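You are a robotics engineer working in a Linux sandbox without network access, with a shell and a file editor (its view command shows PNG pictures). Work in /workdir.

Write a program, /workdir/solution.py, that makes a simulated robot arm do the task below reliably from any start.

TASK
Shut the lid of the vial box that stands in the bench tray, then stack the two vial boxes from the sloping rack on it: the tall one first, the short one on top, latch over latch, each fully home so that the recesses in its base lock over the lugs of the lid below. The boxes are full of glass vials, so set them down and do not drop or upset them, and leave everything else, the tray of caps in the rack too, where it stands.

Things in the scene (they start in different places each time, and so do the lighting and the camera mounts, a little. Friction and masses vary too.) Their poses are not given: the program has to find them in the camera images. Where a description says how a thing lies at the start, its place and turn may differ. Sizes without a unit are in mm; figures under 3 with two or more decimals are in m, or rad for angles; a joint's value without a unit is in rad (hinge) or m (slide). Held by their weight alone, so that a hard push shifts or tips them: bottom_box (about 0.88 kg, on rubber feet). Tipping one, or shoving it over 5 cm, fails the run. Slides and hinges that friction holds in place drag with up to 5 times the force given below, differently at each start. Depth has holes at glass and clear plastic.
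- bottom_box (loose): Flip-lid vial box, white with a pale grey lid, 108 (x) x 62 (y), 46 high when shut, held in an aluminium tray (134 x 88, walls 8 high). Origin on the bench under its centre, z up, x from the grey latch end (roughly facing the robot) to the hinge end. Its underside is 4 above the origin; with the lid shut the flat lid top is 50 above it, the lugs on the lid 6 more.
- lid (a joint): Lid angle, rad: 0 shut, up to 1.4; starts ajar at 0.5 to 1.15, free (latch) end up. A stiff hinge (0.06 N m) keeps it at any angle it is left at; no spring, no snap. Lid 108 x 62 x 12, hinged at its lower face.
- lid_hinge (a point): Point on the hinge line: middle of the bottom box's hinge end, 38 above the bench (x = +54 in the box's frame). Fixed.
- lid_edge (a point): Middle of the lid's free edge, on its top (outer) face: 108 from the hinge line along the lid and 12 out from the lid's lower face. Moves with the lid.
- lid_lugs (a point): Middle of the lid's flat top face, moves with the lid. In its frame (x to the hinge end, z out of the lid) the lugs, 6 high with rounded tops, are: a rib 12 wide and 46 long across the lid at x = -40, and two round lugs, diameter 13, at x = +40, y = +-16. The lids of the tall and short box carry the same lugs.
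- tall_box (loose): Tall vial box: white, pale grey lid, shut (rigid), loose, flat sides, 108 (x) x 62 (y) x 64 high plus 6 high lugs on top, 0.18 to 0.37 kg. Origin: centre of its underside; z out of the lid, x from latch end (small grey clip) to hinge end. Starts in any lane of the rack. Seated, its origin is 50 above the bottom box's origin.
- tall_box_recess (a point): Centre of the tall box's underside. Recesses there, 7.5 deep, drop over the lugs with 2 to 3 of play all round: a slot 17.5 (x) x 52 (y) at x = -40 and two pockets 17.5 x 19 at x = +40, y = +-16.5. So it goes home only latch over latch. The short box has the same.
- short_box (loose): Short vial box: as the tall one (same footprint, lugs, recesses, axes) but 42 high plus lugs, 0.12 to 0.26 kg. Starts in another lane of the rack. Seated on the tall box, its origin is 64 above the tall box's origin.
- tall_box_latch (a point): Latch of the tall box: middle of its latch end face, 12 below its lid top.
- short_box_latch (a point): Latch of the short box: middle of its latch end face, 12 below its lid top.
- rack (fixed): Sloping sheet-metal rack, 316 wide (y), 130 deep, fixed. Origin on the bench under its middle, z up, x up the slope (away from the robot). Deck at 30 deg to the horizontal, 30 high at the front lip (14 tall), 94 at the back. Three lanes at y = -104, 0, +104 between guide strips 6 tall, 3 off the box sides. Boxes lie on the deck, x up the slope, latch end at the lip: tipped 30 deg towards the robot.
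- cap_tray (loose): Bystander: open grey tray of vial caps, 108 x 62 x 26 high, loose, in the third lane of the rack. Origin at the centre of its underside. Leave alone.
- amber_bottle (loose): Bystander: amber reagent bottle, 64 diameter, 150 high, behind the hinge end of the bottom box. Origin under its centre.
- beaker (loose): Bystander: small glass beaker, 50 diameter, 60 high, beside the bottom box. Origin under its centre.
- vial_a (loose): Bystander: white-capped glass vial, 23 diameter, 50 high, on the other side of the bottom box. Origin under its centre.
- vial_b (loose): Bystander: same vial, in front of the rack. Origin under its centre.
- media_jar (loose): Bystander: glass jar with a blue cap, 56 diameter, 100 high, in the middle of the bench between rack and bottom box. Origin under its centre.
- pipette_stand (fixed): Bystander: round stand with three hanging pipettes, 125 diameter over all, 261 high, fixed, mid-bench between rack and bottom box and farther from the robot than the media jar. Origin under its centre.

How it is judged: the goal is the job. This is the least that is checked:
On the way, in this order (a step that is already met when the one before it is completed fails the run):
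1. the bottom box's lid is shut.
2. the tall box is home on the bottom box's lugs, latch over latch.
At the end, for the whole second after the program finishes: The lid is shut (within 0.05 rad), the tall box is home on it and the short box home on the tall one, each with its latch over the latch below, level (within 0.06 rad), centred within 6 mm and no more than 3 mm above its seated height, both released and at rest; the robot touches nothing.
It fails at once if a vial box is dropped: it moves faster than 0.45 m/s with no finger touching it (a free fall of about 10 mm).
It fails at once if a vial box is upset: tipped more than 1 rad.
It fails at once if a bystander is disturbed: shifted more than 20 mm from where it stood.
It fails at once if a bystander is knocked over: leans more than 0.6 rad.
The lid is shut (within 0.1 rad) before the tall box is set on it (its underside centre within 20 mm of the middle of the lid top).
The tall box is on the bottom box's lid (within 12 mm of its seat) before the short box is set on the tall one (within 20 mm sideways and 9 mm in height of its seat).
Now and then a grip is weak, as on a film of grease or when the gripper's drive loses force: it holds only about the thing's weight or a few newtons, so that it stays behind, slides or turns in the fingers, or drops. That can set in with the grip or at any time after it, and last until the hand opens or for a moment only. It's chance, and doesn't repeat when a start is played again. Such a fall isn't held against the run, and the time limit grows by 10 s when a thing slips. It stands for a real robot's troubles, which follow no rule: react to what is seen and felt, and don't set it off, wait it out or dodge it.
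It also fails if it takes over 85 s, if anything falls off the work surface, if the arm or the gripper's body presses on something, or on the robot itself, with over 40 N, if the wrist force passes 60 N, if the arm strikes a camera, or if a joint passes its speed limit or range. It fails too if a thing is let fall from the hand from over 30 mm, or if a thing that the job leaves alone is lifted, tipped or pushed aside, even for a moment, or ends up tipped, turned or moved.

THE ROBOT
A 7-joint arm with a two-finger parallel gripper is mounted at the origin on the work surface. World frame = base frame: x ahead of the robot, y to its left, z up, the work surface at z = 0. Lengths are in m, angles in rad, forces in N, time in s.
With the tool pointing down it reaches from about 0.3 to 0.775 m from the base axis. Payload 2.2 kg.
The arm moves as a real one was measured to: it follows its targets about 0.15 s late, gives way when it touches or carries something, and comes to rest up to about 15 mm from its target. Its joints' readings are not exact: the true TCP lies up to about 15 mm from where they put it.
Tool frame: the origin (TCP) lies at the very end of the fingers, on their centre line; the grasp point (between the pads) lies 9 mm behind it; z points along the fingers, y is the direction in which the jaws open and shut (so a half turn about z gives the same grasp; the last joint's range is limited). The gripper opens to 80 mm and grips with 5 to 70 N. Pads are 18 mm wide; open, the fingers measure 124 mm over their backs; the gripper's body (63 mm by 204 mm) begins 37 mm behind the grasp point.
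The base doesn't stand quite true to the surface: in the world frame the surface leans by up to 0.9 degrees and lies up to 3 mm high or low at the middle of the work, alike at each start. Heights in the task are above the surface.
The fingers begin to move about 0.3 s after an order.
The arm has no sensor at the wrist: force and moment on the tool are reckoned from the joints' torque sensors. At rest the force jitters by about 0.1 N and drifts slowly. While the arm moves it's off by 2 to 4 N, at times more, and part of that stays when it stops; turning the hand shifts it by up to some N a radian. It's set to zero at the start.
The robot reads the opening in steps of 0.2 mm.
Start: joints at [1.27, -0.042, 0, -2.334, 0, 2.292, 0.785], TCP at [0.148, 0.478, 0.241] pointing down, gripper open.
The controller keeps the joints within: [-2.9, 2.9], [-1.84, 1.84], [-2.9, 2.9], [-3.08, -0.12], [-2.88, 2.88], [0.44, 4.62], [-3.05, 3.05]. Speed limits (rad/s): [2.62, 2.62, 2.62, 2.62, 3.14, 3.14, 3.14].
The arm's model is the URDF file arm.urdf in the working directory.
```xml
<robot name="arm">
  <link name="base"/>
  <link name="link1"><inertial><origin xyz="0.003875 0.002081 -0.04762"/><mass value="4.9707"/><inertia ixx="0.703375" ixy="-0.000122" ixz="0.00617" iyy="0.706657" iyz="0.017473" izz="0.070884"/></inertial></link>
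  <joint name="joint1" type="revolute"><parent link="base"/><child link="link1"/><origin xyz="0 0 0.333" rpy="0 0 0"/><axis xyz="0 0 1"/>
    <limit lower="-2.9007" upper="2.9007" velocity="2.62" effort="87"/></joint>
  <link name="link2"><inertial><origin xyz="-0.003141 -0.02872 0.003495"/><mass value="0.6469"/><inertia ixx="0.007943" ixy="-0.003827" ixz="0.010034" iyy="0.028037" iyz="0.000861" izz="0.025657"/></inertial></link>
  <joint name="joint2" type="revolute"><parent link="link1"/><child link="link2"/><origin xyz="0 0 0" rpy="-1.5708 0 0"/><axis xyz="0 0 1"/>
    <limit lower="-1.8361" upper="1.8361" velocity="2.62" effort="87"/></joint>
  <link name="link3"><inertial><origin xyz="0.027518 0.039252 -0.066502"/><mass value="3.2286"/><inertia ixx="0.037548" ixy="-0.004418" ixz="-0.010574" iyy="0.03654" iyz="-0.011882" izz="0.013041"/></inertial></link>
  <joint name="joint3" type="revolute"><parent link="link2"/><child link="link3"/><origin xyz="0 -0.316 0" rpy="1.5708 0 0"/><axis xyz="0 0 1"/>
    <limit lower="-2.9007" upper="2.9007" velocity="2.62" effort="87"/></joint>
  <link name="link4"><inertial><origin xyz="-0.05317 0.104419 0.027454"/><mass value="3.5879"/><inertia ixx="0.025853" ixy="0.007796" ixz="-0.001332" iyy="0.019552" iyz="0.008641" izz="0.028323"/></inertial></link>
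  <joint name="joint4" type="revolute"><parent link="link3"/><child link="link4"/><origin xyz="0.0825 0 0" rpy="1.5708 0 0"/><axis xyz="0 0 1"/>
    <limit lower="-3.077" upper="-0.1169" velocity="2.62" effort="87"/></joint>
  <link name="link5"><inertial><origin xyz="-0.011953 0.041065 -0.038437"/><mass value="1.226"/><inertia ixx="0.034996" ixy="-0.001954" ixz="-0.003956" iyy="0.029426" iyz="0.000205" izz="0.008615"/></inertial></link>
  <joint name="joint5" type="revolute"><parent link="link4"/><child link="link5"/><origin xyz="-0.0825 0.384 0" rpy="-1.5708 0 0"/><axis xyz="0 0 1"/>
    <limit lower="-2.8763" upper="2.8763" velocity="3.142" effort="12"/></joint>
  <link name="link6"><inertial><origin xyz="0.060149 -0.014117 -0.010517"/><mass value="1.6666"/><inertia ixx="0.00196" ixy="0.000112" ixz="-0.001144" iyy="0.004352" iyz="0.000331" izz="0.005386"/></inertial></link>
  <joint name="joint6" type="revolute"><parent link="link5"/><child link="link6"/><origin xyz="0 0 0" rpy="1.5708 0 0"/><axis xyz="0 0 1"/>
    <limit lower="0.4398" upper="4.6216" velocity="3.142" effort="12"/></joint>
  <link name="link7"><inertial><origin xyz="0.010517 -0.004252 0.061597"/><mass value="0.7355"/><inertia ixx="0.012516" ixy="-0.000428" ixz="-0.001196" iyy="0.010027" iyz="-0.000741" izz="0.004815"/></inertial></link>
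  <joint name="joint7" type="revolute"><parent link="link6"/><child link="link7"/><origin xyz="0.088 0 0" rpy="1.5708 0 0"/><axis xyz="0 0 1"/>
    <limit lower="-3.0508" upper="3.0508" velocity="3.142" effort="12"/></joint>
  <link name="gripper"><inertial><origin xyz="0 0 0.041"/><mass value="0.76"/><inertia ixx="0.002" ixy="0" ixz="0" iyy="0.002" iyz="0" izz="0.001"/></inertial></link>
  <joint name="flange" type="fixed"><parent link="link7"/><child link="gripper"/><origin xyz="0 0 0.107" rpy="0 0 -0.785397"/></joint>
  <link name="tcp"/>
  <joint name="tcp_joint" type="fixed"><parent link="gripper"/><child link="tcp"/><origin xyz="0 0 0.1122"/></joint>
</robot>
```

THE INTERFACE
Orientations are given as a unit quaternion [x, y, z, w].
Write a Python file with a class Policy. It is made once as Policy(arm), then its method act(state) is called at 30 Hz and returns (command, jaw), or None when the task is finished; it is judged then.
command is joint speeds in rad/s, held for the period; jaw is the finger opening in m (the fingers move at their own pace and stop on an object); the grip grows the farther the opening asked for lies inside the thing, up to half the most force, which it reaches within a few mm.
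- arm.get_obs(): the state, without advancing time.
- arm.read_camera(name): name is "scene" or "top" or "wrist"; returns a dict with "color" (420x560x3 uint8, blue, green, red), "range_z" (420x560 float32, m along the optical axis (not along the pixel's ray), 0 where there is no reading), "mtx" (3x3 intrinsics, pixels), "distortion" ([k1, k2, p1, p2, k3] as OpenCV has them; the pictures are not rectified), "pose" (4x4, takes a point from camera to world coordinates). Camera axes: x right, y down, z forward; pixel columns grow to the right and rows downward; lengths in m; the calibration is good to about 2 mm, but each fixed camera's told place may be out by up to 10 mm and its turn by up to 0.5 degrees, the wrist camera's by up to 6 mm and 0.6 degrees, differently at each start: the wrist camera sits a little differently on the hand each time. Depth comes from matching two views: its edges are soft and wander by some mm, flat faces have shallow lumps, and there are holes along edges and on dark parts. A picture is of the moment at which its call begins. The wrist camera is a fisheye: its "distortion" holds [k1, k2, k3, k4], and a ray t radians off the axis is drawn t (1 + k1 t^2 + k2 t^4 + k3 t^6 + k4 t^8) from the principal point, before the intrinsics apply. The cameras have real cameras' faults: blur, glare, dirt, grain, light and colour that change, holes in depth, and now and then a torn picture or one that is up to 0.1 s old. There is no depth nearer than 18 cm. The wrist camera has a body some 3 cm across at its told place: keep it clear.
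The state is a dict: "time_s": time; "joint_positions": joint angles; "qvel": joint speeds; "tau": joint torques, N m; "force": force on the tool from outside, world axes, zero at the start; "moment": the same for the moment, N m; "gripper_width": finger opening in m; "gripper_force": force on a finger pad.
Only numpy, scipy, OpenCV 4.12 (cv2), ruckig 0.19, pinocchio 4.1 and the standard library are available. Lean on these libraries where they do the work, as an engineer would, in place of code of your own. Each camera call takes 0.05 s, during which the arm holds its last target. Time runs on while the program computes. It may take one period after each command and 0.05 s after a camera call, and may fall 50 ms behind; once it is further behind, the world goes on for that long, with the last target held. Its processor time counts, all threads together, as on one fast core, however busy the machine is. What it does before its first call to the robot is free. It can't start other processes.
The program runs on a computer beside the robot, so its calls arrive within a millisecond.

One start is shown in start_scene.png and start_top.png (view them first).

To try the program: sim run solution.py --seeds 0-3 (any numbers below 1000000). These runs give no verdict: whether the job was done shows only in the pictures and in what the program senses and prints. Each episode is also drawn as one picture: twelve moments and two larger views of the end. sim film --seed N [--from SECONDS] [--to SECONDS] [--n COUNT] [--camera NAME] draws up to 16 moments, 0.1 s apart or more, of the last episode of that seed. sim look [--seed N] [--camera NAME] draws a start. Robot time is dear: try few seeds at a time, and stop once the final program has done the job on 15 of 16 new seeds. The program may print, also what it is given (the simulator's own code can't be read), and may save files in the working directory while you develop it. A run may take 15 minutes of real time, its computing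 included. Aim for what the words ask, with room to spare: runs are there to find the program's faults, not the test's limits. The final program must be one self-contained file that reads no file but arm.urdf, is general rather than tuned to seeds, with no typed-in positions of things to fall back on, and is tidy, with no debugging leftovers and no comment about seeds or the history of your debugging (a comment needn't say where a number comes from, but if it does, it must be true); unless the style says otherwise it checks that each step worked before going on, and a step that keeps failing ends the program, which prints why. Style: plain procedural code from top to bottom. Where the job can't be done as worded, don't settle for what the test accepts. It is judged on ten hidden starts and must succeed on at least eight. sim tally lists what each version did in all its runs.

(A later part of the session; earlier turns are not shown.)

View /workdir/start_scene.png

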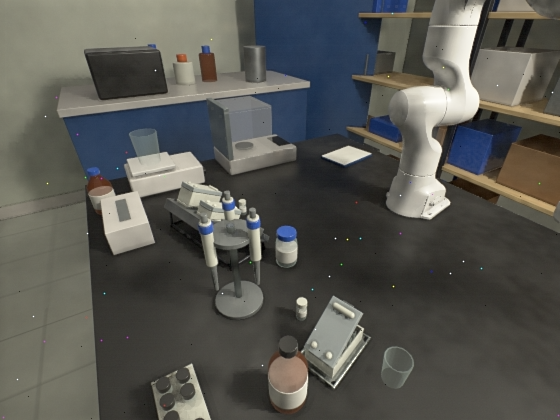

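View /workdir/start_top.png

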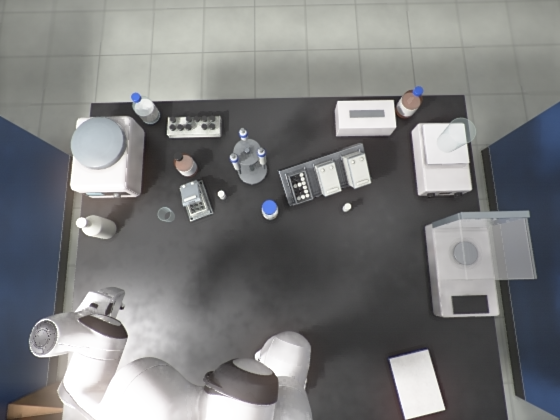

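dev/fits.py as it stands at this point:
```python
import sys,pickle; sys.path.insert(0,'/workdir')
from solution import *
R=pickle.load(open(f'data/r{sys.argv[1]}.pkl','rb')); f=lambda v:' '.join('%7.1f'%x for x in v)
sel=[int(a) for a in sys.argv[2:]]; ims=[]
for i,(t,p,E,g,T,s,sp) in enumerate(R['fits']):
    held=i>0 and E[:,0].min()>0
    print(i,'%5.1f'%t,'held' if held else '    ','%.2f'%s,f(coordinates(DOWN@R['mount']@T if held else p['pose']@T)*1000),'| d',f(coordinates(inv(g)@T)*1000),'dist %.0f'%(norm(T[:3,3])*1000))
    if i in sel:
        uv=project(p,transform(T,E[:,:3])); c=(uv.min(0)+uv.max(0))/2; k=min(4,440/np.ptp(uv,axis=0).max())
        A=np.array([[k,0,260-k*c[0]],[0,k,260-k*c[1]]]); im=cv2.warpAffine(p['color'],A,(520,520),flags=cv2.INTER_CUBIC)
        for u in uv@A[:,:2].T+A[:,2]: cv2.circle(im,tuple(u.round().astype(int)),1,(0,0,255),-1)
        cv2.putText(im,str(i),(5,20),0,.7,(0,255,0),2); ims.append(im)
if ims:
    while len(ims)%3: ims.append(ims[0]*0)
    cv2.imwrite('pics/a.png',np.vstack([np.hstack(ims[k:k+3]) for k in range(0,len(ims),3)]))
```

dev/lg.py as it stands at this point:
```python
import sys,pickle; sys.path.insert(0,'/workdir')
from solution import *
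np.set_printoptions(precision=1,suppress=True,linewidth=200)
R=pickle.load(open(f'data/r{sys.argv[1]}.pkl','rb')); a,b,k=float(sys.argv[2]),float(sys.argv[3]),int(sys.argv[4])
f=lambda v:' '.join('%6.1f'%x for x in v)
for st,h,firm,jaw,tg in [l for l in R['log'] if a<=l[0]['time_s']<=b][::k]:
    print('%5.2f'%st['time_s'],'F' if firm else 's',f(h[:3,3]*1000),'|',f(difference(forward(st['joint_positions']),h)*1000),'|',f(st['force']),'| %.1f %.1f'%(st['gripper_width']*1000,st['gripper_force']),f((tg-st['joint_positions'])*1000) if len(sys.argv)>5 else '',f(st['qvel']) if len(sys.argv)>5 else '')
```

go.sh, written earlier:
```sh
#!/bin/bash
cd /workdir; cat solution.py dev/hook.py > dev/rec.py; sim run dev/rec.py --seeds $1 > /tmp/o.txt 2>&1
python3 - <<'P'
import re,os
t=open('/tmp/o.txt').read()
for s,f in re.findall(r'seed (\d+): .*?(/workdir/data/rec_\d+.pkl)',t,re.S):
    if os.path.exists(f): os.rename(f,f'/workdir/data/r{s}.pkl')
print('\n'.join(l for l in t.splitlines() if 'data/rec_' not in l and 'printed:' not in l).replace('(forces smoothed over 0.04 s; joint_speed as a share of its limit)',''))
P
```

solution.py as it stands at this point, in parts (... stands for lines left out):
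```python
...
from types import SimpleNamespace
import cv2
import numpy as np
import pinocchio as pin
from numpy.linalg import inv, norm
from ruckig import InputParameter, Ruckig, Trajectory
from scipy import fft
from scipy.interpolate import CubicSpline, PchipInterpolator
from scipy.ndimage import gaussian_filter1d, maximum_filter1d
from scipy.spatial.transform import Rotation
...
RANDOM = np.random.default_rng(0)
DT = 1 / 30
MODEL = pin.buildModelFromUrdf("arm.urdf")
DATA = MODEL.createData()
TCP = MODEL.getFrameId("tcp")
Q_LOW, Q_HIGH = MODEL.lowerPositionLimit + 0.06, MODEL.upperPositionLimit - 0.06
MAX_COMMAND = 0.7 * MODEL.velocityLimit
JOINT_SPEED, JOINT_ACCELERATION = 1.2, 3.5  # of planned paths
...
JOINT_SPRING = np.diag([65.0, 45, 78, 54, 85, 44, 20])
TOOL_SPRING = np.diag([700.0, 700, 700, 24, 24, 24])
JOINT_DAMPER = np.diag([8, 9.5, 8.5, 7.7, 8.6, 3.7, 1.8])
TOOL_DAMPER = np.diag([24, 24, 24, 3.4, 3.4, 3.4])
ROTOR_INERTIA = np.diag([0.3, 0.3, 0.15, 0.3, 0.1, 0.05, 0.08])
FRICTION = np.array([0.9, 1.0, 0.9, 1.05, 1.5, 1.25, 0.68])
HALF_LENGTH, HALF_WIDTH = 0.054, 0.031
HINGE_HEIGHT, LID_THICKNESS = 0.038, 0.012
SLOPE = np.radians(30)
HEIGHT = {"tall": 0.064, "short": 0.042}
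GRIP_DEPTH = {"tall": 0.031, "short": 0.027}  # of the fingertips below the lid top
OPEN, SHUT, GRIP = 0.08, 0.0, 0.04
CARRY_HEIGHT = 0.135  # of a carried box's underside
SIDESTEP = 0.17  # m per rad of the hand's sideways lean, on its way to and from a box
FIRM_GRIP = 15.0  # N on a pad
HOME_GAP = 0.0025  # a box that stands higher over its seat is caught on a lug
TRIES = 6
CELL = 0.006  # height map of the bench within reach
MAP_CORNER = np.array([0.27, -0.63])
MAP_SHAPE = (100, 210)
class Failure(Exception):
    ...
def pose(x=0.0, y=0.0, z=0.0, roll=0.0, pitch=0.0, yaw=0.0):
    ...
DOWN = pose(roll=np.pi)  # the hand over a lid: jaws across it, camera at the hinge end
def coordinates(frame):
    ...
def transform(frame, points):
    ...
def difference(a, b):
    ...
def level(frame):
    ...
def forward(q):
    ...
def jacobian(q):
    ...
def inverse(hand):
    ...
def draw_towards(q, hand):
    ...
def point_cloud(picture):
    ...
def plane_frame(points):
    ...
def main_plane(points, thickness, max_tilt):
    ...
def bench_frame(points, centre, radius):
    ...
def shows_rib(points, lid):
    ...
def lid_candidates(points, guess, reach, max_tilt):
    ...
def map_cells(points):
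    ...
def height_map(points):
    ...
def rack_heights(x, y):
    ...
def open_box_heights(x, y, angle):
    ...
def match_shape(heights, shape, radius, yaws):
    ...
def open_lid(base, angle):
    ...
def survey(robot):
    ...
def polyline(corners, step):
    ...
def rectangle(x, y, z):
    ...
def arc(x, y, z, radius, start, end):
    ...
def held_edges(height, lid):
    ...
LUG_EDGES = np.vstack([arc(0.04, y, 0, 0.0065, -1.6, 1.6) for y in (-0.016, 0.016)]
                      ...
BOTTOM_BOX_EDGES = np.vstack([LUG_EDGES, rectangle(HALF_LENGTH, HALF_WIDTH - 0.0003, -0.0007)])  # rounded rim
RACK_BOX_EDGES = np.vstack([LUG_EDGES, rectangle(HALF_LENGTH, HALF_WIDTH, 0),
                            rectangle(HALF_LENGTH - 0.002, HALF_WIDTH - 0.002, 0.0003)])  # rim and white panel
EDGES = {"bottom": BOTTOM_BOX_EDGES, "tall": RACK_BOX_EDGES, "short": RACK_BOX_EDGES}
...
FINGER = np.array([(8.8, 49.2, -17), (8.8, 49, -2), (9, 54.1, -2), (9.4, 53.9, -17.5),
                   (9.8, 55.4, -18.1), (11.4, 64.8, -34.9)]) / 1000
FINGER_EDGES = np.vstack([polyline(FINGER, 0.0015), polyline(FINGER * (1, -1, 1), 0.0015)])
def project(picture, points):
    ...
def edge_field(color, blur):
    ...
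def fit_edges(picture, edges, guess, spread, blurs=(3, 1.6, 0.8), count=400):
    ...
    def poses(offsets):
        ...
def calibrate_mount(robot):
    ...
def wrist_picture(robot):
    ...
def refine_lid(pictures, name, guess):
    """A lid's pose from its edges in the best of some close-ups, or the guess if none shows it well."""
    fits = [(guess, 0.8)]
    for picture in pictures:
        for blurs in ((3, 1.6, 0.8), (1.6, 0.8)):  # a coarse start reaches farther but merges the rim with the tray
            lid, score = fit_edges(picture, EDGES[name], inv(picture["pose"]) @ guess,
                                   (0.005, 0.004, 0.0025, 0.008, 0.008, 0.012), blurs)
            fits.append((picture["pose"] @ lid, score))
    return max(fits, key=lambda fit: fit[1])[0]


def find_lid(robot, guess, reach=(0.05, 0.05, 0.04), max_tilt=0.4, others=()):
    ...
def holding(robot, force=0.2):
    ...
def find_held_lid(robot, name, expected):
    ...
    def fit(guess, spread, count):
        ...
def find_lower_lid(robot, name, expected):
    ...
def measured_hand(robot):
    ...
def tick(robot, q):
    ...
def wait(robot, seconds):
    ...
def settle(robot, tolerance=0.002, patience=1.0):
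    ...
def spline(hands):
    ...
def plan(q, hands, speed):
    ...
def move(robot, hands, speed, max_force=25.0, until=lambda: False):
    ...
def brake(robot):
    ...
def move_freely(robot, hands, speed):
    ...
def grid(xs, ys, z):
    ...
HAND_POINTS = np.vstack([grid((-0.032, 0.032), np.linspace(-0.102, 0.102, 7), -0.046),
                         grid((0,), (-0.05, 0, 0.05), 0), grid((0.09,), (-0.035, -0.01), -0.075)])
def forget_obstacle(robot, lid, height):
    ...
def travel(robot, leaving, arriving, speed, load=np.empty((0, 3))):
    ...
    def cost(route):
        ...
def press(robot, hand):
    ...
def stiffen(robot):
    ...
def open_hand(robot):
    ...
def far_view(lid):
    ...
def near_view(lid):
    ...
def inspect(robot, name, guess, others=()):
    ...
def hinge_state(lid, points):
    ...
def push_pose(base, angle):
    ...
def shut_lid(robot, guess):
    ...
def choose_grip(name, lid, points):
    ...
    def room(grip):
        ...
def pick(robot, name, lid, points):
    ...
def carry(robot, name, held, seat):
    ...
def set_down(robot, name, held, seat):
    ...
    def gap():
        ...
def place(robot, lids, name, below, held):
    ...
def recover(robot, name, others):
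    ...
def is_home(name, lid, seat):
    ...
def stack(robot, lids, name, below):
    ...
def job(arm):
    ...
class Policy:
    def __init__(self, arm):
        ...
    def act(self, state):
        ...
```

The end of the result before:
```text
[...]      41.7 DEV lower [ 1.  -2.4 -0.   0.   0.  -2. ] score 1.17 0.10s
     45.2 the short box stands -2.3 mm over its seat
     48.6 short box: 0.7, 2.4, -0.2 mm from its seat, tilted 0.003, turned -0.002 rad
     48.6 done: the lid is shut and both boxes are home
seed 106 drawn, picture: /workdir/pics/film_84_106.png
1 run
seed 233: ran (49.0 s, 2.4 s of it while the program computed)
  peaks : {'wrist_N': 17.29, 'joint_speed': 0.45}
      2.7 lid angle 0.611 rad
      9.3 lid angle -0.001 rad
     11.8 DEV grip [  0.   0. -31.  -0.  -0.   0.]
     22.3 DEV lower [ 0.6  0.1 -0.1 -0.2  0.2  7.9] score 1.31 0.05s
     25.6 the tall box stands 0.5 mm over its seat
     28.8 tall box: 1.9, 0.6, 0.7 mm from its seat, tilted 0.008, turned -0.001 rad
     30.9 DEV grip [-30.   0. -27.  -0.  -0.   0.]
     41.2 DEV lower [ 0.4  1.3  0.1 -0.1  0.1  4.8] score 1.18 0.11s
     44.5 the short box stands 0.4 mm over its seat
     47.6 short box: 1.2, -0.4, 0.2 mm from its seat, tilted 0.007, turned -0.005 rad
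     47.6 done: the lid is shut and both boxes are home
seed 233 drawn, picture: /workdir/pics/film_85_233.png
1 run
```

```bash
cd /workdir && python3 dev/fits.py 233 | tail -12;  python3 dev/fits.py 106 1 2 3 4 21 23; python3 dev/lg.py 106 33 39 0.3 | cut -c1-170
```

View /workdir/pics/a.png

```text
17  33.2      1.33   546.2   -92.0    98.2   -24.4  -549.5  -122.1 | d    -2.1     4.6     1.1     3.0    -1.0    -0.0 dist 133
18  33.2      1.33   546.2   -92.0    98.2   -24.7  -549.1  -122.2 | d    -2.1     4.6     1.0     2.7    -0.6    -0.1 dist 133
19  33.3      1.30   546.3   -92.0    98.3   -25.1  -548.6  -122.0 | d    -2.0     4.6     1.1     2.4    -0.1     0.1 dist 133
20  33.4      1.30   546.3   -92.0    98.3   -24.6  -548.3  -122.1 | d    -2.0     4.6     1.1     2.8     0.2    -0.0 dist 133
21  35.9 held 1.33    28.6     0.1    27.1    -0.6     7.5     1.5 | d    -1.4     0.1     0.1    -0.6     7.5     1.5 dist 87
22  37.0 held 1.40    28.6     0.1    27.1    -2.5    14.9     2.5 | d     0.0     0.0     0.1    -1.9     7.3     1.0 dist 87
23  41.0 held 1.43    28.7    -0.1    27.3     4.0    12.1     2.7 | d     0.0    -0.2     0.1     6.5    -2.7     0.1 dist 87
24  41.2 held 1.18    58.0     1.7   -55.0    -0.7    15.2     6.6 | d     0.4     1.3     0.1    -0.1     0.1     4.8 dist 152
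25  47.5      1.36   567.2   348.6   157.0    -3.4   -32.6   -79.2 | d    -2.4     0.5    -0.5     2.5    -2.1    -4.5 dist 144
26  47.5      1.36   567.2   348.6   157.0    -2.7   -32.4   -79.1 | d    -2.4     0.5    -0.5     3.2    -1.9    -4.4 dist 144
27  47.6      1.37   567.2   348.6   157.0    -3.5   -32.9   -79.5 | d    -2.4     0.5    -0.5     2.4    -2.4    -4.8 dist 144
28  47.6      1.37   567.2   348.6   157.0    -2.5   -32.3   -79.4 | d    -2.4     0.5    -0.5     3.4    -1.8    -4.7 dist 144
0   0.1      1.60   145.5   473.2   233.4 -3136.8     3.0  1270.2 | d    -4.7    -1.2     5.6     4.9     1.3    -0.1 dist 129
1   9.7      1.38   550.8   213.1    60.3    -5.1   -46.4  -225.3 | d    -1.7     0.6     1.1    -1.3   -16.0    13.0 dist 149
2   9.7      1.38   550.2   212.5    58.7     1.7   -30.8  -235.6 | d    -2.3    -0.1    -0.5     5.2    -0.3     2.8 dist 150
3   9.8      1.38   550.9   213.1    60.3    -5.2   -46.7  -225.2 | d    -1.7     0.6     1.1    -1.4   -16.2    13.1 dist 149
4   9.8      1.38   550.2   212.5    58.7     2.0   -31.2  -235.5 | d    -2.3    -0.1    -0.4     5.5    -0.7     3.0 dist 150
5  14.0      1.35   576.9  -201.6   129.3   -14.0  -551.8  -239.6 | d    -4.1     2.8     6.0     8.8    -3.1    34.4 dist 144
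6  14.1      1.35   576.9  -201.6   129.3   -15.3  -552.2  -239.0 | d    -4.1     2.8     6.0     7.8    -3.6    34.9 dist 144
7  14.2      1.35   576.9  -201.5   129.3   -14.9  -550.7  -239.5 | d    -4.1     2.8     6.1     8.0    -2.1    34.5 dist 145
8  14.2      1.34   576.8  -201.5   129.3   -14.9  -550.9  -239.3 | d    -4.1     2.8     6.1     8.0    -2.2    34.6 dist 145
9  16.7 held 1.47    -1.2    -2.4    31.0     4.4    -3.4    -1.9 | d    -1.2    -2.4    -0.0     4.4    -3.4    -1.9 dist 109
10  17.9 held 1.47    -1.1    -2.5    31.1     5.6    -0.0    -1.8 | d     0.1    -0.1     0.1     1.2     3.3     0.1 dist 109
11  21.7 held 1.30    -1.0    -2.5    31.0     7.3    -2.2    -2.9 | d     0.1    -0.0    -0.1     1.7    -2.2    -1.1 dist 109
12  21.7 held 1.24    28.7    -1.7   -73.1     6.1     0.9    -6.9 | d     0.2     0.4    -0.2     0.1     0.1    -5.1 dist 179
13  28.2      1.19   551.9   214.3   124.2    -4.0   -34.5  -227.2 | d    -2.9     0.5     0.6    -0.6    -4.1     3.3 dist 145
14  28.3      1.21   551.6   214.2   123.5    -0.9   -29.5  -231.9 | d    -3.1     0.3    -0.1     2.3     0.9    -1.4 dist 146
15  28.4      1.18   552.0   214.4   124.8    -1.1   -33.8  -225.8 | d    -2.8     0.6     1.2     2.3    -3.4     4.7 dist 145
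16  28.4      1.20   551.6   214.2   123.5    -1.6   -29.8  -231.4 | d    -3.1     0.3    -0.1     1.6     0.5    -0.9 dist 146
17  33.2      1.31   614.8  -104.5   107.4   -18.4  -550.7  -241.1 | d    -6.1    -0.3     4.5     2.2    -0.6     1.9 dist 154
18  33.3      1.31   614.8  -104.5   107.3   -17.6  -550.1  -240.6 | d    -6.2    -0.3     4.3     3.3    -0.1     2.3 dist 154
19  33.4      1.31   614.9  -104.4   107.3   -18.9  -552.6  -242.3 | d    -6.1    -0.2     4.4     1.2    -2.6     0.9 dist 154
20  33.4      1.31   614.9  -104.4   107.3   -18.5  -552.8  -242.2 | d    -6.1    -0.2     4.3     1.6    -2.8     0.9 dist 154
21  35.8 held 1.42    -0.9     0.2    23.3  -230.0    -4.8     0.3 | d    -0.9    -3.2     0.7    10.0    -4.7    -0.9 dist 113
22  37.0 held 1.42    -1.0     0.1    23.1  -226.8    -8.9     1.2 | d    -0.0    -0.0    -0.1     3.1    -4.2     0.0 dist 113
23  41.6 held 1.37    -0.9     0.1    23.0  -236.1   -11.8     2.7 | d     0.1     0.0    -0.1    -9.3    -3.1     0.7 dist 113
24  41.7 held 1.17    30.1   -20.9   -55.7  -227.3    -8.2     1.0 | d     1.0    -2.4    -0.0     0.0     0.0    -2.0 dist 166
25  48.5      1.34   552.1   214.1   165.3    -2.4   -32.0  -235.6 | d    -2.0     0.2    -0.1     2.3    -0.5    -1.7 dist 148
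26  48.5      1.34   552.1   214.1   165.4    -2.3   -31.6  -235.2 | d    -2.0     0.2    -0.1     2.4    -0.1    -1.3 dist 148
27  48.6      1.33   552.1   214.1   165.3    -2.7   -31.1  -235.7 | d    -2.1     0.2    -0.2     1.9     0.4    -1.8 dist 148
28  48.6      1.33   552.1   214.1   165.3    -2.3   -31.4  -235.4 | d    -2.1     0.2    -0.2     2.3     0.1    -1.5 dist 148
Traceback (most recent call last):
  File "/workdir/dev/lg.py", line 4, in <module>
    R=pickle.load(open(f'data/r{sys.argv[1]}.pkl','rb')); a,b,k=float(sys.argv[2]),float(sys.argv[3]),int(sys.argv[4])
                                                                                                      ~~~^^^^^^^^^^^^^
ValueError: invalid literal for int() with base 10: '0.3'
```

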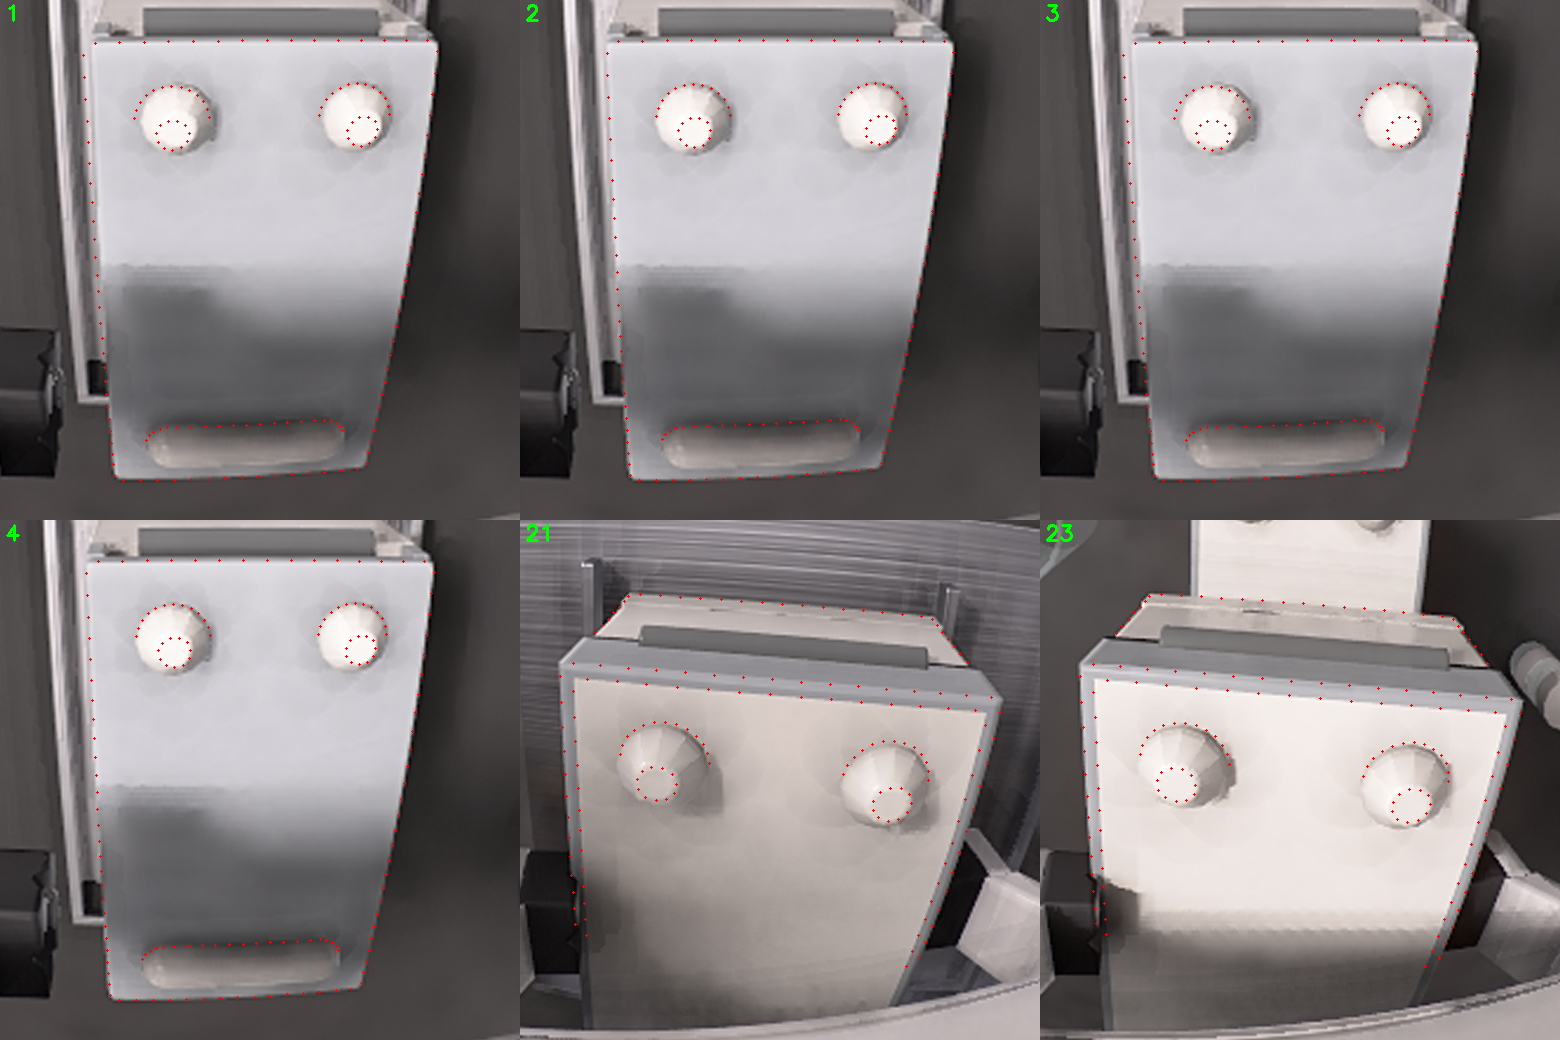

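```bash
cd /workdir && python3 dev/lg.py 106 33 39 9 | cut -c1-150; python3 - <<'E'
s=open('solution.py').read()
def rep(a,b):
    global s
    assert s.count(a)==1,a
    s=s.replace(a,b)
rep('''            fits.append((picture["pose"] @ lid, score))
''','''            lid = picture["pose"] @ lid
            fits.append((lid, score - 4 * norm(difference(lid, guess)[3:5])))  # depth tells the tilt well
''')
open('solution.py','w').write(s)
E
dev/go.sh 210; dev/go.sh 221
```

```text
33.00 F  603.6 -112.1  133.8 |   -0.9   -0.0   -0.7   -0.4    1.8    0.5 |    2.0   -2.2    2.5 | 80.0 0.0  
33.67 F  604.2 -109.7  124.7 |   -1.7   -2.0    5.7    0.2    8.3   -0.1 |    2.1   -2.3    4.7 | 80.0 0.0  
33.98 F  611.9 -106.5  103.6 |   -4.9    0.4    4.0    0.7    7.6   -0.1 |    0.0   -1.5    2.2 | 80.0 0.0  
34.27 F  626.1 -105.5   88.9 |   -1.0    0.6    0.3    2.0    0.6   -1.1 |    0.6   -2.2    2.0 | 80.0 0.0  
34.58 F  626.5 -105.5   88.6 |    1.9   -0.3    0.7    0.2   -2.9   -1.7 |    1.5   -2.0    1.8 | 80.0 0.0  
34.88 s  626.5 -105.5   88.6 |    0.6   -0.3   -0.3    0.6   -0.6   -1.5 |    1.4   -1.9    1.6 | 80.0 0.0  
35.17 s  626.5 -105.5   88.6 |    0.7    0.0   -0.1    0.2   -0.9   -0.2 |    0.9   -1.6    2.3 | 67.6 0.5  
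35.48 s  626.5 -105.5   88.6 |    0.7    0.1   -0.0    0.0   -1.0   -0.0 |    2.2   -2.9    0.7 | 64.7 33.9  
35.88 F  627.1 -105.5   88.7 |    0.1   -0.0   -0.1   -0.1   -0.1    0.0 |    2.1   -2.8    0.7 | 64.7 33.9  
36.18 F  618.2 -106.9  102.1 |    4.8    1.8   -6.0    2.6   -4.8   -0.2 |    1.5   -0.6   -1.7 | 64.7 33.9  
36.48 F  615.1 -107.5  106.9 |   -1.8   -0.5    0.4   -1.1    1.9    0.1 |    2.4   -2.5   -0.2 | 64.7 33.9  
36.78 F  615.1 -107.5  106.9 |   -1.4    0.4   -0.6   -0.0    2.7    1.1 |    1.9   -2.0    0.6 | 64.7 33.9  
37.19 F  614.2 -109.6  109.4 |    1.3    1.5   -1.5   -3.9  -11.6    0.1 |    0.7   -0.8   -0.8 | 64.7 33.9  
37.49 F  603.4 -129.7  134.1 |    5.6    4.2   -6.0  -11.1  -45.2    1.1 |    1.7   -0.3   -1.9 | 64.7 33.9  
37.79 F  584.3 -139.3  150.7 |    2.3    1.0   -0.3  -14.2  -40.2    1.0 |    2.6   -2.8   -1.1 | 64.7 33.9  
38.09 F  561.0 -133.3  153.9 |    6.3   -1.8   -1.4   -2.1  -33.0    3.0 |    4.5   -3.7   -0.4 | 64.7 33.9  
38.39 F  528.5 -114.1  156.7 |    9.6   -6.9   -0.1    4.6    2.7   -2.6 |    2.9   -4.1   -2.0 | 64.7 33.9  
38.69 F  479.3  -57.8  160.0 |    7.8  -13.3    0.6   -3.2    5.1   -4.8 |    2.1   -2.9   -0.8 | 64.7 33.9  
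38.99 F  457.2   -0.3  163.8 |   -1.0  -12.0   -2.2    1.0    1.2   -0.2 |    1.5   -3.3   -1.0 | 64.7 33.9  
seed 210: ran (21.52 s, 1.07 s of it while the program computed)
  peaks : {'wrist_N': 25.63, 'joint_speed': 0.69}
      2.9 lid angle 0.515 rad
      9.3 lid angle -0.003 rad
     11.5 DEV grip [  0.   0. -31.  -0.  -0.   0.]
     20.2 stopped: the hand ran into something
seed 210 drawn, picture: /workdir/pics/film_86_210.png
1 run
seed 221: ran (23.5 s, 0.98 s of it while the program computed)
  peaks : {'wrist_N': 15.82, 'joint_speed': 0.72}
      3.8 lid angle 1.097 rad
     11.2 lid angle -0.003 rad
     13.6 DEV grip [  0.   0. -31.  -0.  -0.   0.]
     22.2 stopped: the hand ran into something
seed 221 drawn, picture: /workdir/pics/film_87_221.png
1 run
```

```bash
cd /workdir && cat dev/lg.py; python3 - <<'E'
import pickle,numpy as np,sys
sys.path.insert(0,'.')
from solution import *
np.set_printoptions(precision=2,suppress=True,linewidth=200)
for s,a in ((210,11.3),(221,13.4)):
    R=pickle.load(open(f'data/r{s}.pkl','rb'))
    L=[l for l in R['log'] if l[0]['time_s']>a]
    for l in L[::8]+L[-4:]:
        st=l[0]; print('%5.2f'%st['time_s'],st['joint_positions'],'F',st['force'].round(0),'e',(difference(l[1],forward(st['joint_positions']))*1000).round(0),coordinates(l[1]@DOWN)[:3])
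    print()
E
```

View /workdir/pics/film_86_210.png

```text
import sys,pickle; sys.path.insert(0,'/workdir')
from solution import *
np.set_printoptions(precision=1,suppress=True,linewidth=200)
R=pickle.load(open(f'data/r{sys.argv[1]}.pkl','rb')); a,b,k=float(sys.argv[2]),float(sys.argv[3]),int(sys.argv[4])
f=lambda v:' '.join('%6.1f'%x for x in v)
for st,h,firm,jaw,tg in [l for l in R['log'] if a<=l[0]['time_s']<=b][::k]:
    print('%5.2f'%st['time_s'],'F' if firm else 's',f(h[:3,3]*1000),'|',f(difference(forward(st['joint_positions']),h)*1000),'|',f(st['force']),'| %.1f %.1f'%(st['gripper_width']*1000,st['gripper_force']),f((tg-st['joint_positions'])*1000) if len(sys.argv)>5 else '',f(st['qvel']) if len(sys.argv)>5 else '')
11.32 [-0.56 -0.33  0.   -2.54  0.    2.21 -0.22] F [-0.  0. -0.] e [ 0.  0.  0.  0.  1. -0.] [ 0.36 -0.22  0.28]
11.69 [-0.56 -0.33  0.   -2.54  0.    2.21 -0.22] F [-0.  0.  0.] e [ 1.  1. -2. -1. -4. -2.] [ 0.36 -0.22  0.28]
11.96 [-0.7  -0.31  0.16 -2.56  0.07  2.27 -0.24] F [-2. -1.  2.] e [  6.   1.  -8.  -9. -19.  -1.] [ 0.37 -0.22  0.25]
12.22 [-0.98 -0.26  0.48 -2.61  0.19  2.42 -0.29] F [-0. -1.  1.] e [  4.   1.  -6.  -7. -10.  -0.] [ 0.38 -0.21  0.22]
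12.49 [-1.22 -0.22  0.76 -2.63  0.26  2.53 -0.31] F [-1. -1.  2.] e [ 1.  1. -4. -4. -2.  1.] [ 0.39 -0.2   0.19]
12.76 [-1.36 -0.2   0.92 -2.64  0.29  2.59 -0.32] F [-1. -2.  2.] e [ 1.  1. -3. -0. -1.  1.] [ 0.39 -0.2   0.18]
13.03 [-1.45 -0.18  1.02 -2.64  0.3   2.62 -0.33] F [-0. -2.  2.] e [-0.  0. -4.  2. -2.  0.] [ 0.39 -0.2   0.17]
13.29 [-1.52 -0.14  1.08 -2.65  0.3   2.66 -0.34] F [-1. -0. -0.] e [ 1. -2.  3.  2.  1. -2.] [ 0.39 -0.2   0.16]
13.56 [-1.54 -0.2   1.09 -2.6   0.38  2.56 -0.39] F [ 0. -0. -1.] e [-3. -1.  3. 18. 21.  0.] [ 0.4  -0.21  0.19]
13.82 [-1.71 -0.15  1.17 -2.57  0.34  2.46 -0.44] F [2. 2. 3.] e [ -1.  15. -28.  99. -17.  18.] [ 0.37 -0.21  0.14]
14.09 [-2.15  0.24  1.45 -2.67 -0.02  2.68 -0.37] F [-5. -5. -4.] e [  48.   39.   26.  145. -204.   -7.] [ 0.4  -0.19  0.15]
14.36 [-2.26  0.58  1.63 -2.72 -0.16  2.89 -0.26] F [ 1. -0.  3.] e [-13. -19. -12.   6.  15. -45.] [ 0.41 -0.19  0.17]
14.62 [-2.2   0.5   1.56 -2.73 -0.06  2.95 -0.31] F [ 0. -1.  0.] e [ -6.  -7.  -7. -44.  26. -10.] [ 0.41 -0.19  0.15]
14.89 [-2.16  0.45  1.52 -2.75 -0.04  3.01 -0.31] F [1. 0. 2.] e [ 1.  2. -2. -7. -2.  7.] [ 0.41 -0.19  0.15]
15.16 [-2.1   0.45  1.47 -2.75 -0.04  3.05 -0.32] F [ 1. -0.  2.] e [-0. -0. -2.  1. -0. -1.] [ 0.41 -0.19  0.14]
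15.43 [-2.05  0.46  1.42 -2.75 -0.03  3.07 -0.34] F [-1. -2.  1.] e [ 1.  2. -0.  8. -5.  0.] [ 0.41 -0.19  0.14]
15.69 [-2.04  0.48  1.41 -2.75 -0.03  3.08 -0.34] F [ 0. -2.  2.] e [-0. -1. -0. -0.  1. -2.] [ 0.42 -0.19  0.14]
16.32 [-2.04  0.48  1.41 -2.75 -0.03  3.08 -0.34] F [-0. -2.  2.] e [ 0. -0. -2. -1. -0.  2.] [ 0.42 -0.19  0.13]
16.59 [-1.94  0.49  1.31 -2.73 -0.02  3.12 -0.37] F [-1. -1.  2.] e [ 3.  2. -5.  3. -2. -0.] [ 0.42 -0.18  0.12]
16.86 [-1.77  0.52  1.17 -2.71 -0.02  3.17 -0.37] F [-1. -1.  2.] e [ 2.  1. -4. -0.  1.  0.] [ 0.43 -0.18  0.1 ]
17.12 [-1.64  0.55  1.06 -2.68 -0.02  3.22 -0.37] F [-0. -1.  1.] e [-0. -0. -1. -0.  3. -1.] [ 0.44 -0.18  0.09]
17.39 [-1.63  0.55  1.05 -2.67 -0.02  3.22 -0.37] F [-1. -1.  2.] e [-1.  0. -0.  1.  4.  0.] [ 0.44 -0.18  0.09]
17.66 [-1.64  0.55  1.05 -2.67 -0.02  3.22 -0.37] F [-0. -1.  1.] e [-1.  1. -1.  1.  4.  2.] [ 0.44 -0.18  0.09]
17.93 [-1.64  0.55  1.05 -2.67 -0.02  3.22 -0.37] F [-1. -1.  1.] e [-1.  1. -1.  1.  4.  2.] [ 0.44 -0.18  0.09]
18.19 [-1.64  0.55  1.05 -2.67 -0.02  3.22 -0.37] F [-0. -1.  0.] e [-1.  1. -1.  1.  4.  2.] [ 0.44 -0.18  0.09]
18.46 [-1.64  0.55  1.05 -2.67 -0.02  3.22 -0.37] F [ 0. -1. -0.] e [ 0.  0.  0. -0. -0.  0.] [ 0.44 -0.18  0.09]
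18.86 [-1.64  0.55  1.06 -2.67 -0.02  3.22 -0.37] F [-0.  0. -2.] e [-2. -1.  3.  0.  2.  1.] [ 0.44 -0.18  0.09]
19.12 [-1.76  0.53  1.16 -2.7  -0.02  3.18 -0.37] F [-1. -2. -2.] e [-1.  1.  2. -3.  4.  6.] [ 0.43 -0.18  0.11]
19.39 [-1.79  0.51  1.19 -2.71 -0.02  3.17 -0.37] F [ 1. -1. -2.] e [ 2. -1.  0. -0. -3. -2.] [ 0.43 -0.18  0.11]
19.78 [-1.78  0.51  1.18 -2.71 -0.02  3.17 -0.37] F [-0. -2. -2.] e [-1. -0. -2. -6. 11. -3.] [ 0.43 -0.18  0.1 ]
20.05 [-1.63  0.44  1.08 -2.7   0.02  3.16 -0.35] F [-22.  -0.  50.] e [ -7.  -5.  -4. -36.  48.  -9.] [ 0.42 -0.18  0.09]
20.08 [-1.6   0.42  1.06 -2.7   0.02  3.16 -0.34] F [-5. -2. 16.] e [ -8.  -5.  -5. -31.  48.  -8.] [ 0.42 -0.18  0.09]
20.12 [-1.56  0.39  1.03 -2.7   0.03  3.16 -0.33] F [-2. -2. 13.] e [ -8.  -4.  -5. -23.  42.  -6.] [ 0.42 -0.18  0.09]
20.15 [-1.52  0.37  1.   -2.7   0.04  3.15 -0.32] F [ 0. -1.  8.] e [ -7.  -3.  -4. -13.  33.  -4.] [ 0.42 -0.18  0.09]
20.18 [-1.48  0.34  0.98 -2.7   0.06  3.15 -0.32] F [-1.  0.  7.] e [-6. -2. -4. -3. 22. -1.] [ 0.42 -0.18  0.09]

13.43 [ 0.46 -0.41 -0.   -2.61 -0.    2.19  1.58] F [-1.  1. -2.] e [-0.  0. -0.  1. -1.  0.] [0.36 0.18 0.28]
13.75 [ 0.46 -0.41 -0.   -2.61 -0.    2.2   1.59] F [-2.  1.  0.] e [ 1. -0. -2.  2. -5.  1.] [0.36 0.18 0.28]
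14.02 [ 0.59 -0.39 -0.15 -2.64 -0.07  2.28  1.61] F [-3.  3.  1.] e [  5.  -1.  -9.   6. -12.   2.] [0.37 0.17 0.25]
14.28 [ 0.85 -0.33 -0.46 -2.68 -0.2   2.46  1.66] F [-3.  3.  1.] e [  4.  -1.  -7.   9. -10.   0.] [0.39 0.17 0.22]
14.55 [ 1.08 -0.27 -0.74 -2.7  -0.26  2.61  1.67] F [-1.  2.  1.] e [ 1. -1. -5. 12. -5. -1.] [0.4  0.16 0.19]
14.82 [ 1.22 -0.25 -0.91 -2.72 -0.27  2.72  1.67] F [-1.  3.  0.] e [ 0. -1. -3.  6. -2.  3.] [0.4  0.16 0.17]
15.08 [ 1.32 -0.22 -1.02 -2.74 -0.26  2.78  1.65] F [-1.  1.  1.] e [ 1.  0. -4.  1. -6. -3.] [0.4  0.16 0.16]
15.35 [ 1.38 -0.19 -1.09 -2.75 -0.23  2.85  1.63] F [-3.  3. -1.] e [ 1. -1.  4. 13.  1.  9.] [0.4  0.16 0.16]
15.62 [ 1.37 -0.23 -1.1  -2.76 -0.22  2.85  1.57] F [1. 0. 1.] e [  0.   3.  -8.  -4. -30. -10.] [0.41 0.16 0.16]
15.88 [ 1.62 -0.01 -1.19 -2.87 -0.05  3.25  1.62] F [-1.  4. -2.] e [  15.  -22.   -1.  -78. -141.  -32.] [0.4  0.16 0.13]
16.15 [ 1.94  0.39 -1.38 -2.95  0.12  3.63  1.68] F [-2. -1. -4.] e [  5.   3.   2. -35.   5.  -9.] [0.41 0.16 0.16]
16.42 [ 2.07  0.49 -1.5  -2.84  0.12  3.32  1.7 ] F [-0.  3.  1.] e [-13.  -0. -14.  -0.  79.  -6.] [0.42 0.16 0.15]
16.68 [ 2.07  0.43 -1.51 -2.81  0.07  3.18  1.69] F [-1.  3. -1.] e [-1.  1. -2. 18.  0.  4.] [0.42 0.16 0.15]
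16.95 [ 2.    0.4  -1.46 -2.81  0.05  3.22  1.69] F [-2.  1. -1.] e [ 2. -0. -1. -5.  1. -8.] [0.42 0.16 0.14]
17.22 [ 1.95  0.42 -1.41 -2.79  0.04  3.2   1.71] F [-1.  2. -1.] e [  1.  -2.  -1. -12.  -2.  -8.] [0.43 0.15 0.14]
17.48 [ 1.92  0.45 -1.38 -2.79  0.03  3.2   1.73] F [-1.  2. -0.] e [ 1.  1.  1.  3. -3.  3.] [0.43 0.15 0.13]
18.12 [ 1.92  0.45 -1.38 -2.79  0.03  3.21  1.73] F [-2.  2. -2.] e [-1.  2. -0.  3.  1.  3.] [0.43 0.15 0.13]
18.39 [ 1.9   0.45 -1.35 -2.78  0.03  3.21  1.73] F [-2.  2. -0.] e [ 1.  0. -5. -0.  5.  5.] [0.43 0.16 0.13]
18.66 [ 1.72  0.47 -1.18 -2.76  0.03  3.26  1.73] F [-2.  2.  0.] e [ 2. -1. -4. -4. -1. -1.] [0.44 0.15 0.11]
18.93 [ 1.56  0.51 -1.04 -2.72  0.03  3.31  1.73] F [-2.  3. -1.] e [ 3. -2. -3. -2. -1. -2.] [0.45 0.15 0.09]
19.19 [ 1.49  0.53 -0.99 -2.7   0.03  3.34  1.73] F [-1.  4.  0.] e [-2.  0. -0. -0.  4.  2.] [0.45 0.15 0.09]
19.46 [ 1.49  0.53 -0.99 -2.7   0.03  3.34  1.73] F [-2.  3. -1.] e [-1. -1. -0. -2.  4. -0.] [0.45 0.15 0.09]
19.73 [ 1.49  0.53 -0.99 -2.7   0.03  3.34  1.73] F [-2.  2. -0.] e [-1. -2. -1. -2.  5. -2.] [0.45 0.15 0.09]
19.99 [ 1.49  0.53 -0.99 -2.7   0.03  3.34  1.73] F [-1.  2. -0.] e [-1. -1. -0. -2.  4. -1.] [0.45 0.15 0.09]
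20.26 [ 1.49  0.53 -0.99 -2.7   0.03  3.34  1.73] F [-1.  2. -0.] e [-1. -1. -0. -1.  3. -1.] [0.45 0.15 0.09]
20.63 [ 1.49  0.53 -0.99 -2.7   0.03  3.34  1.73] F [-1.  2. -1.] e [-0.  0.  0.  0.  0.  0.] [0.45 0.15 0.09]
20.90 [ 1.55  0.52 -1.03 -2.71  0.03  3.33  1.73] F [-1.  2. -5.] e [-4.  0.  4.  3.  8. -6.] [0.44 0.15 0.1 ]
21.17 [ 1.66  0.48 -1.13 -2.74  0.03  3.29  1.73] F [ 0.  0. -5.] e [ 2. -0.  0.  1. -2. -2.] [0.44 0.15 0.1 ]
21.57 [ 1.65  0.48 -1.13 -2.74  0.03  3.29  1.73] F [-0.  2. -4.] e [ 2.  1.  1. -0. -4.  1.] [0.44 0.15 0.1 ]
21.83 [ 1.62  0.47 -1.11 -2.74  0.03  3.29  1.72] F [-1.  2. -2.] e [-5.  1. -5. 16. 29.  6.] [0.44 0.15 0.1 ]
22.10 [ 1.37  0.36 -0.93 -2.74 -0.02  3.27  1.68] F [-3.  2.  6.] e [-6.  4. -2. 25. 35.  7.] [0.43 0.15 0.09]
22.07 [ 1.41  0.38 -0.96 -2.74 -0.01  3.27  1.69] F [-6.  1. 10.] e [-6.  5. -2. 33. 39.  8.] [0.43 0.15 0.09]
22.10 [ 1.37  0.36 -0.93 -2.74 -0.02  3.27  1.68] F [-3.  2.  6.] e [-6.  4. -2. 25. 35.  7.] [0.43 0.15 0.09]
22.13 [ 1.33  0.33 -0.89 -2.74 -0.03  3.27  1.67] F [-4. -0.  5.] e [-5.  3. -2. 15. 28.  4.] [0.43 0.15 0.09]
22.17 [ 1.29  0.31 -0.86 -2.74 -0.04  3.26  1.66] F [-2. -0.  0.] e [-4.  2. -2.  4. 20.  0.] [0.43 0.15 0.09]
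```

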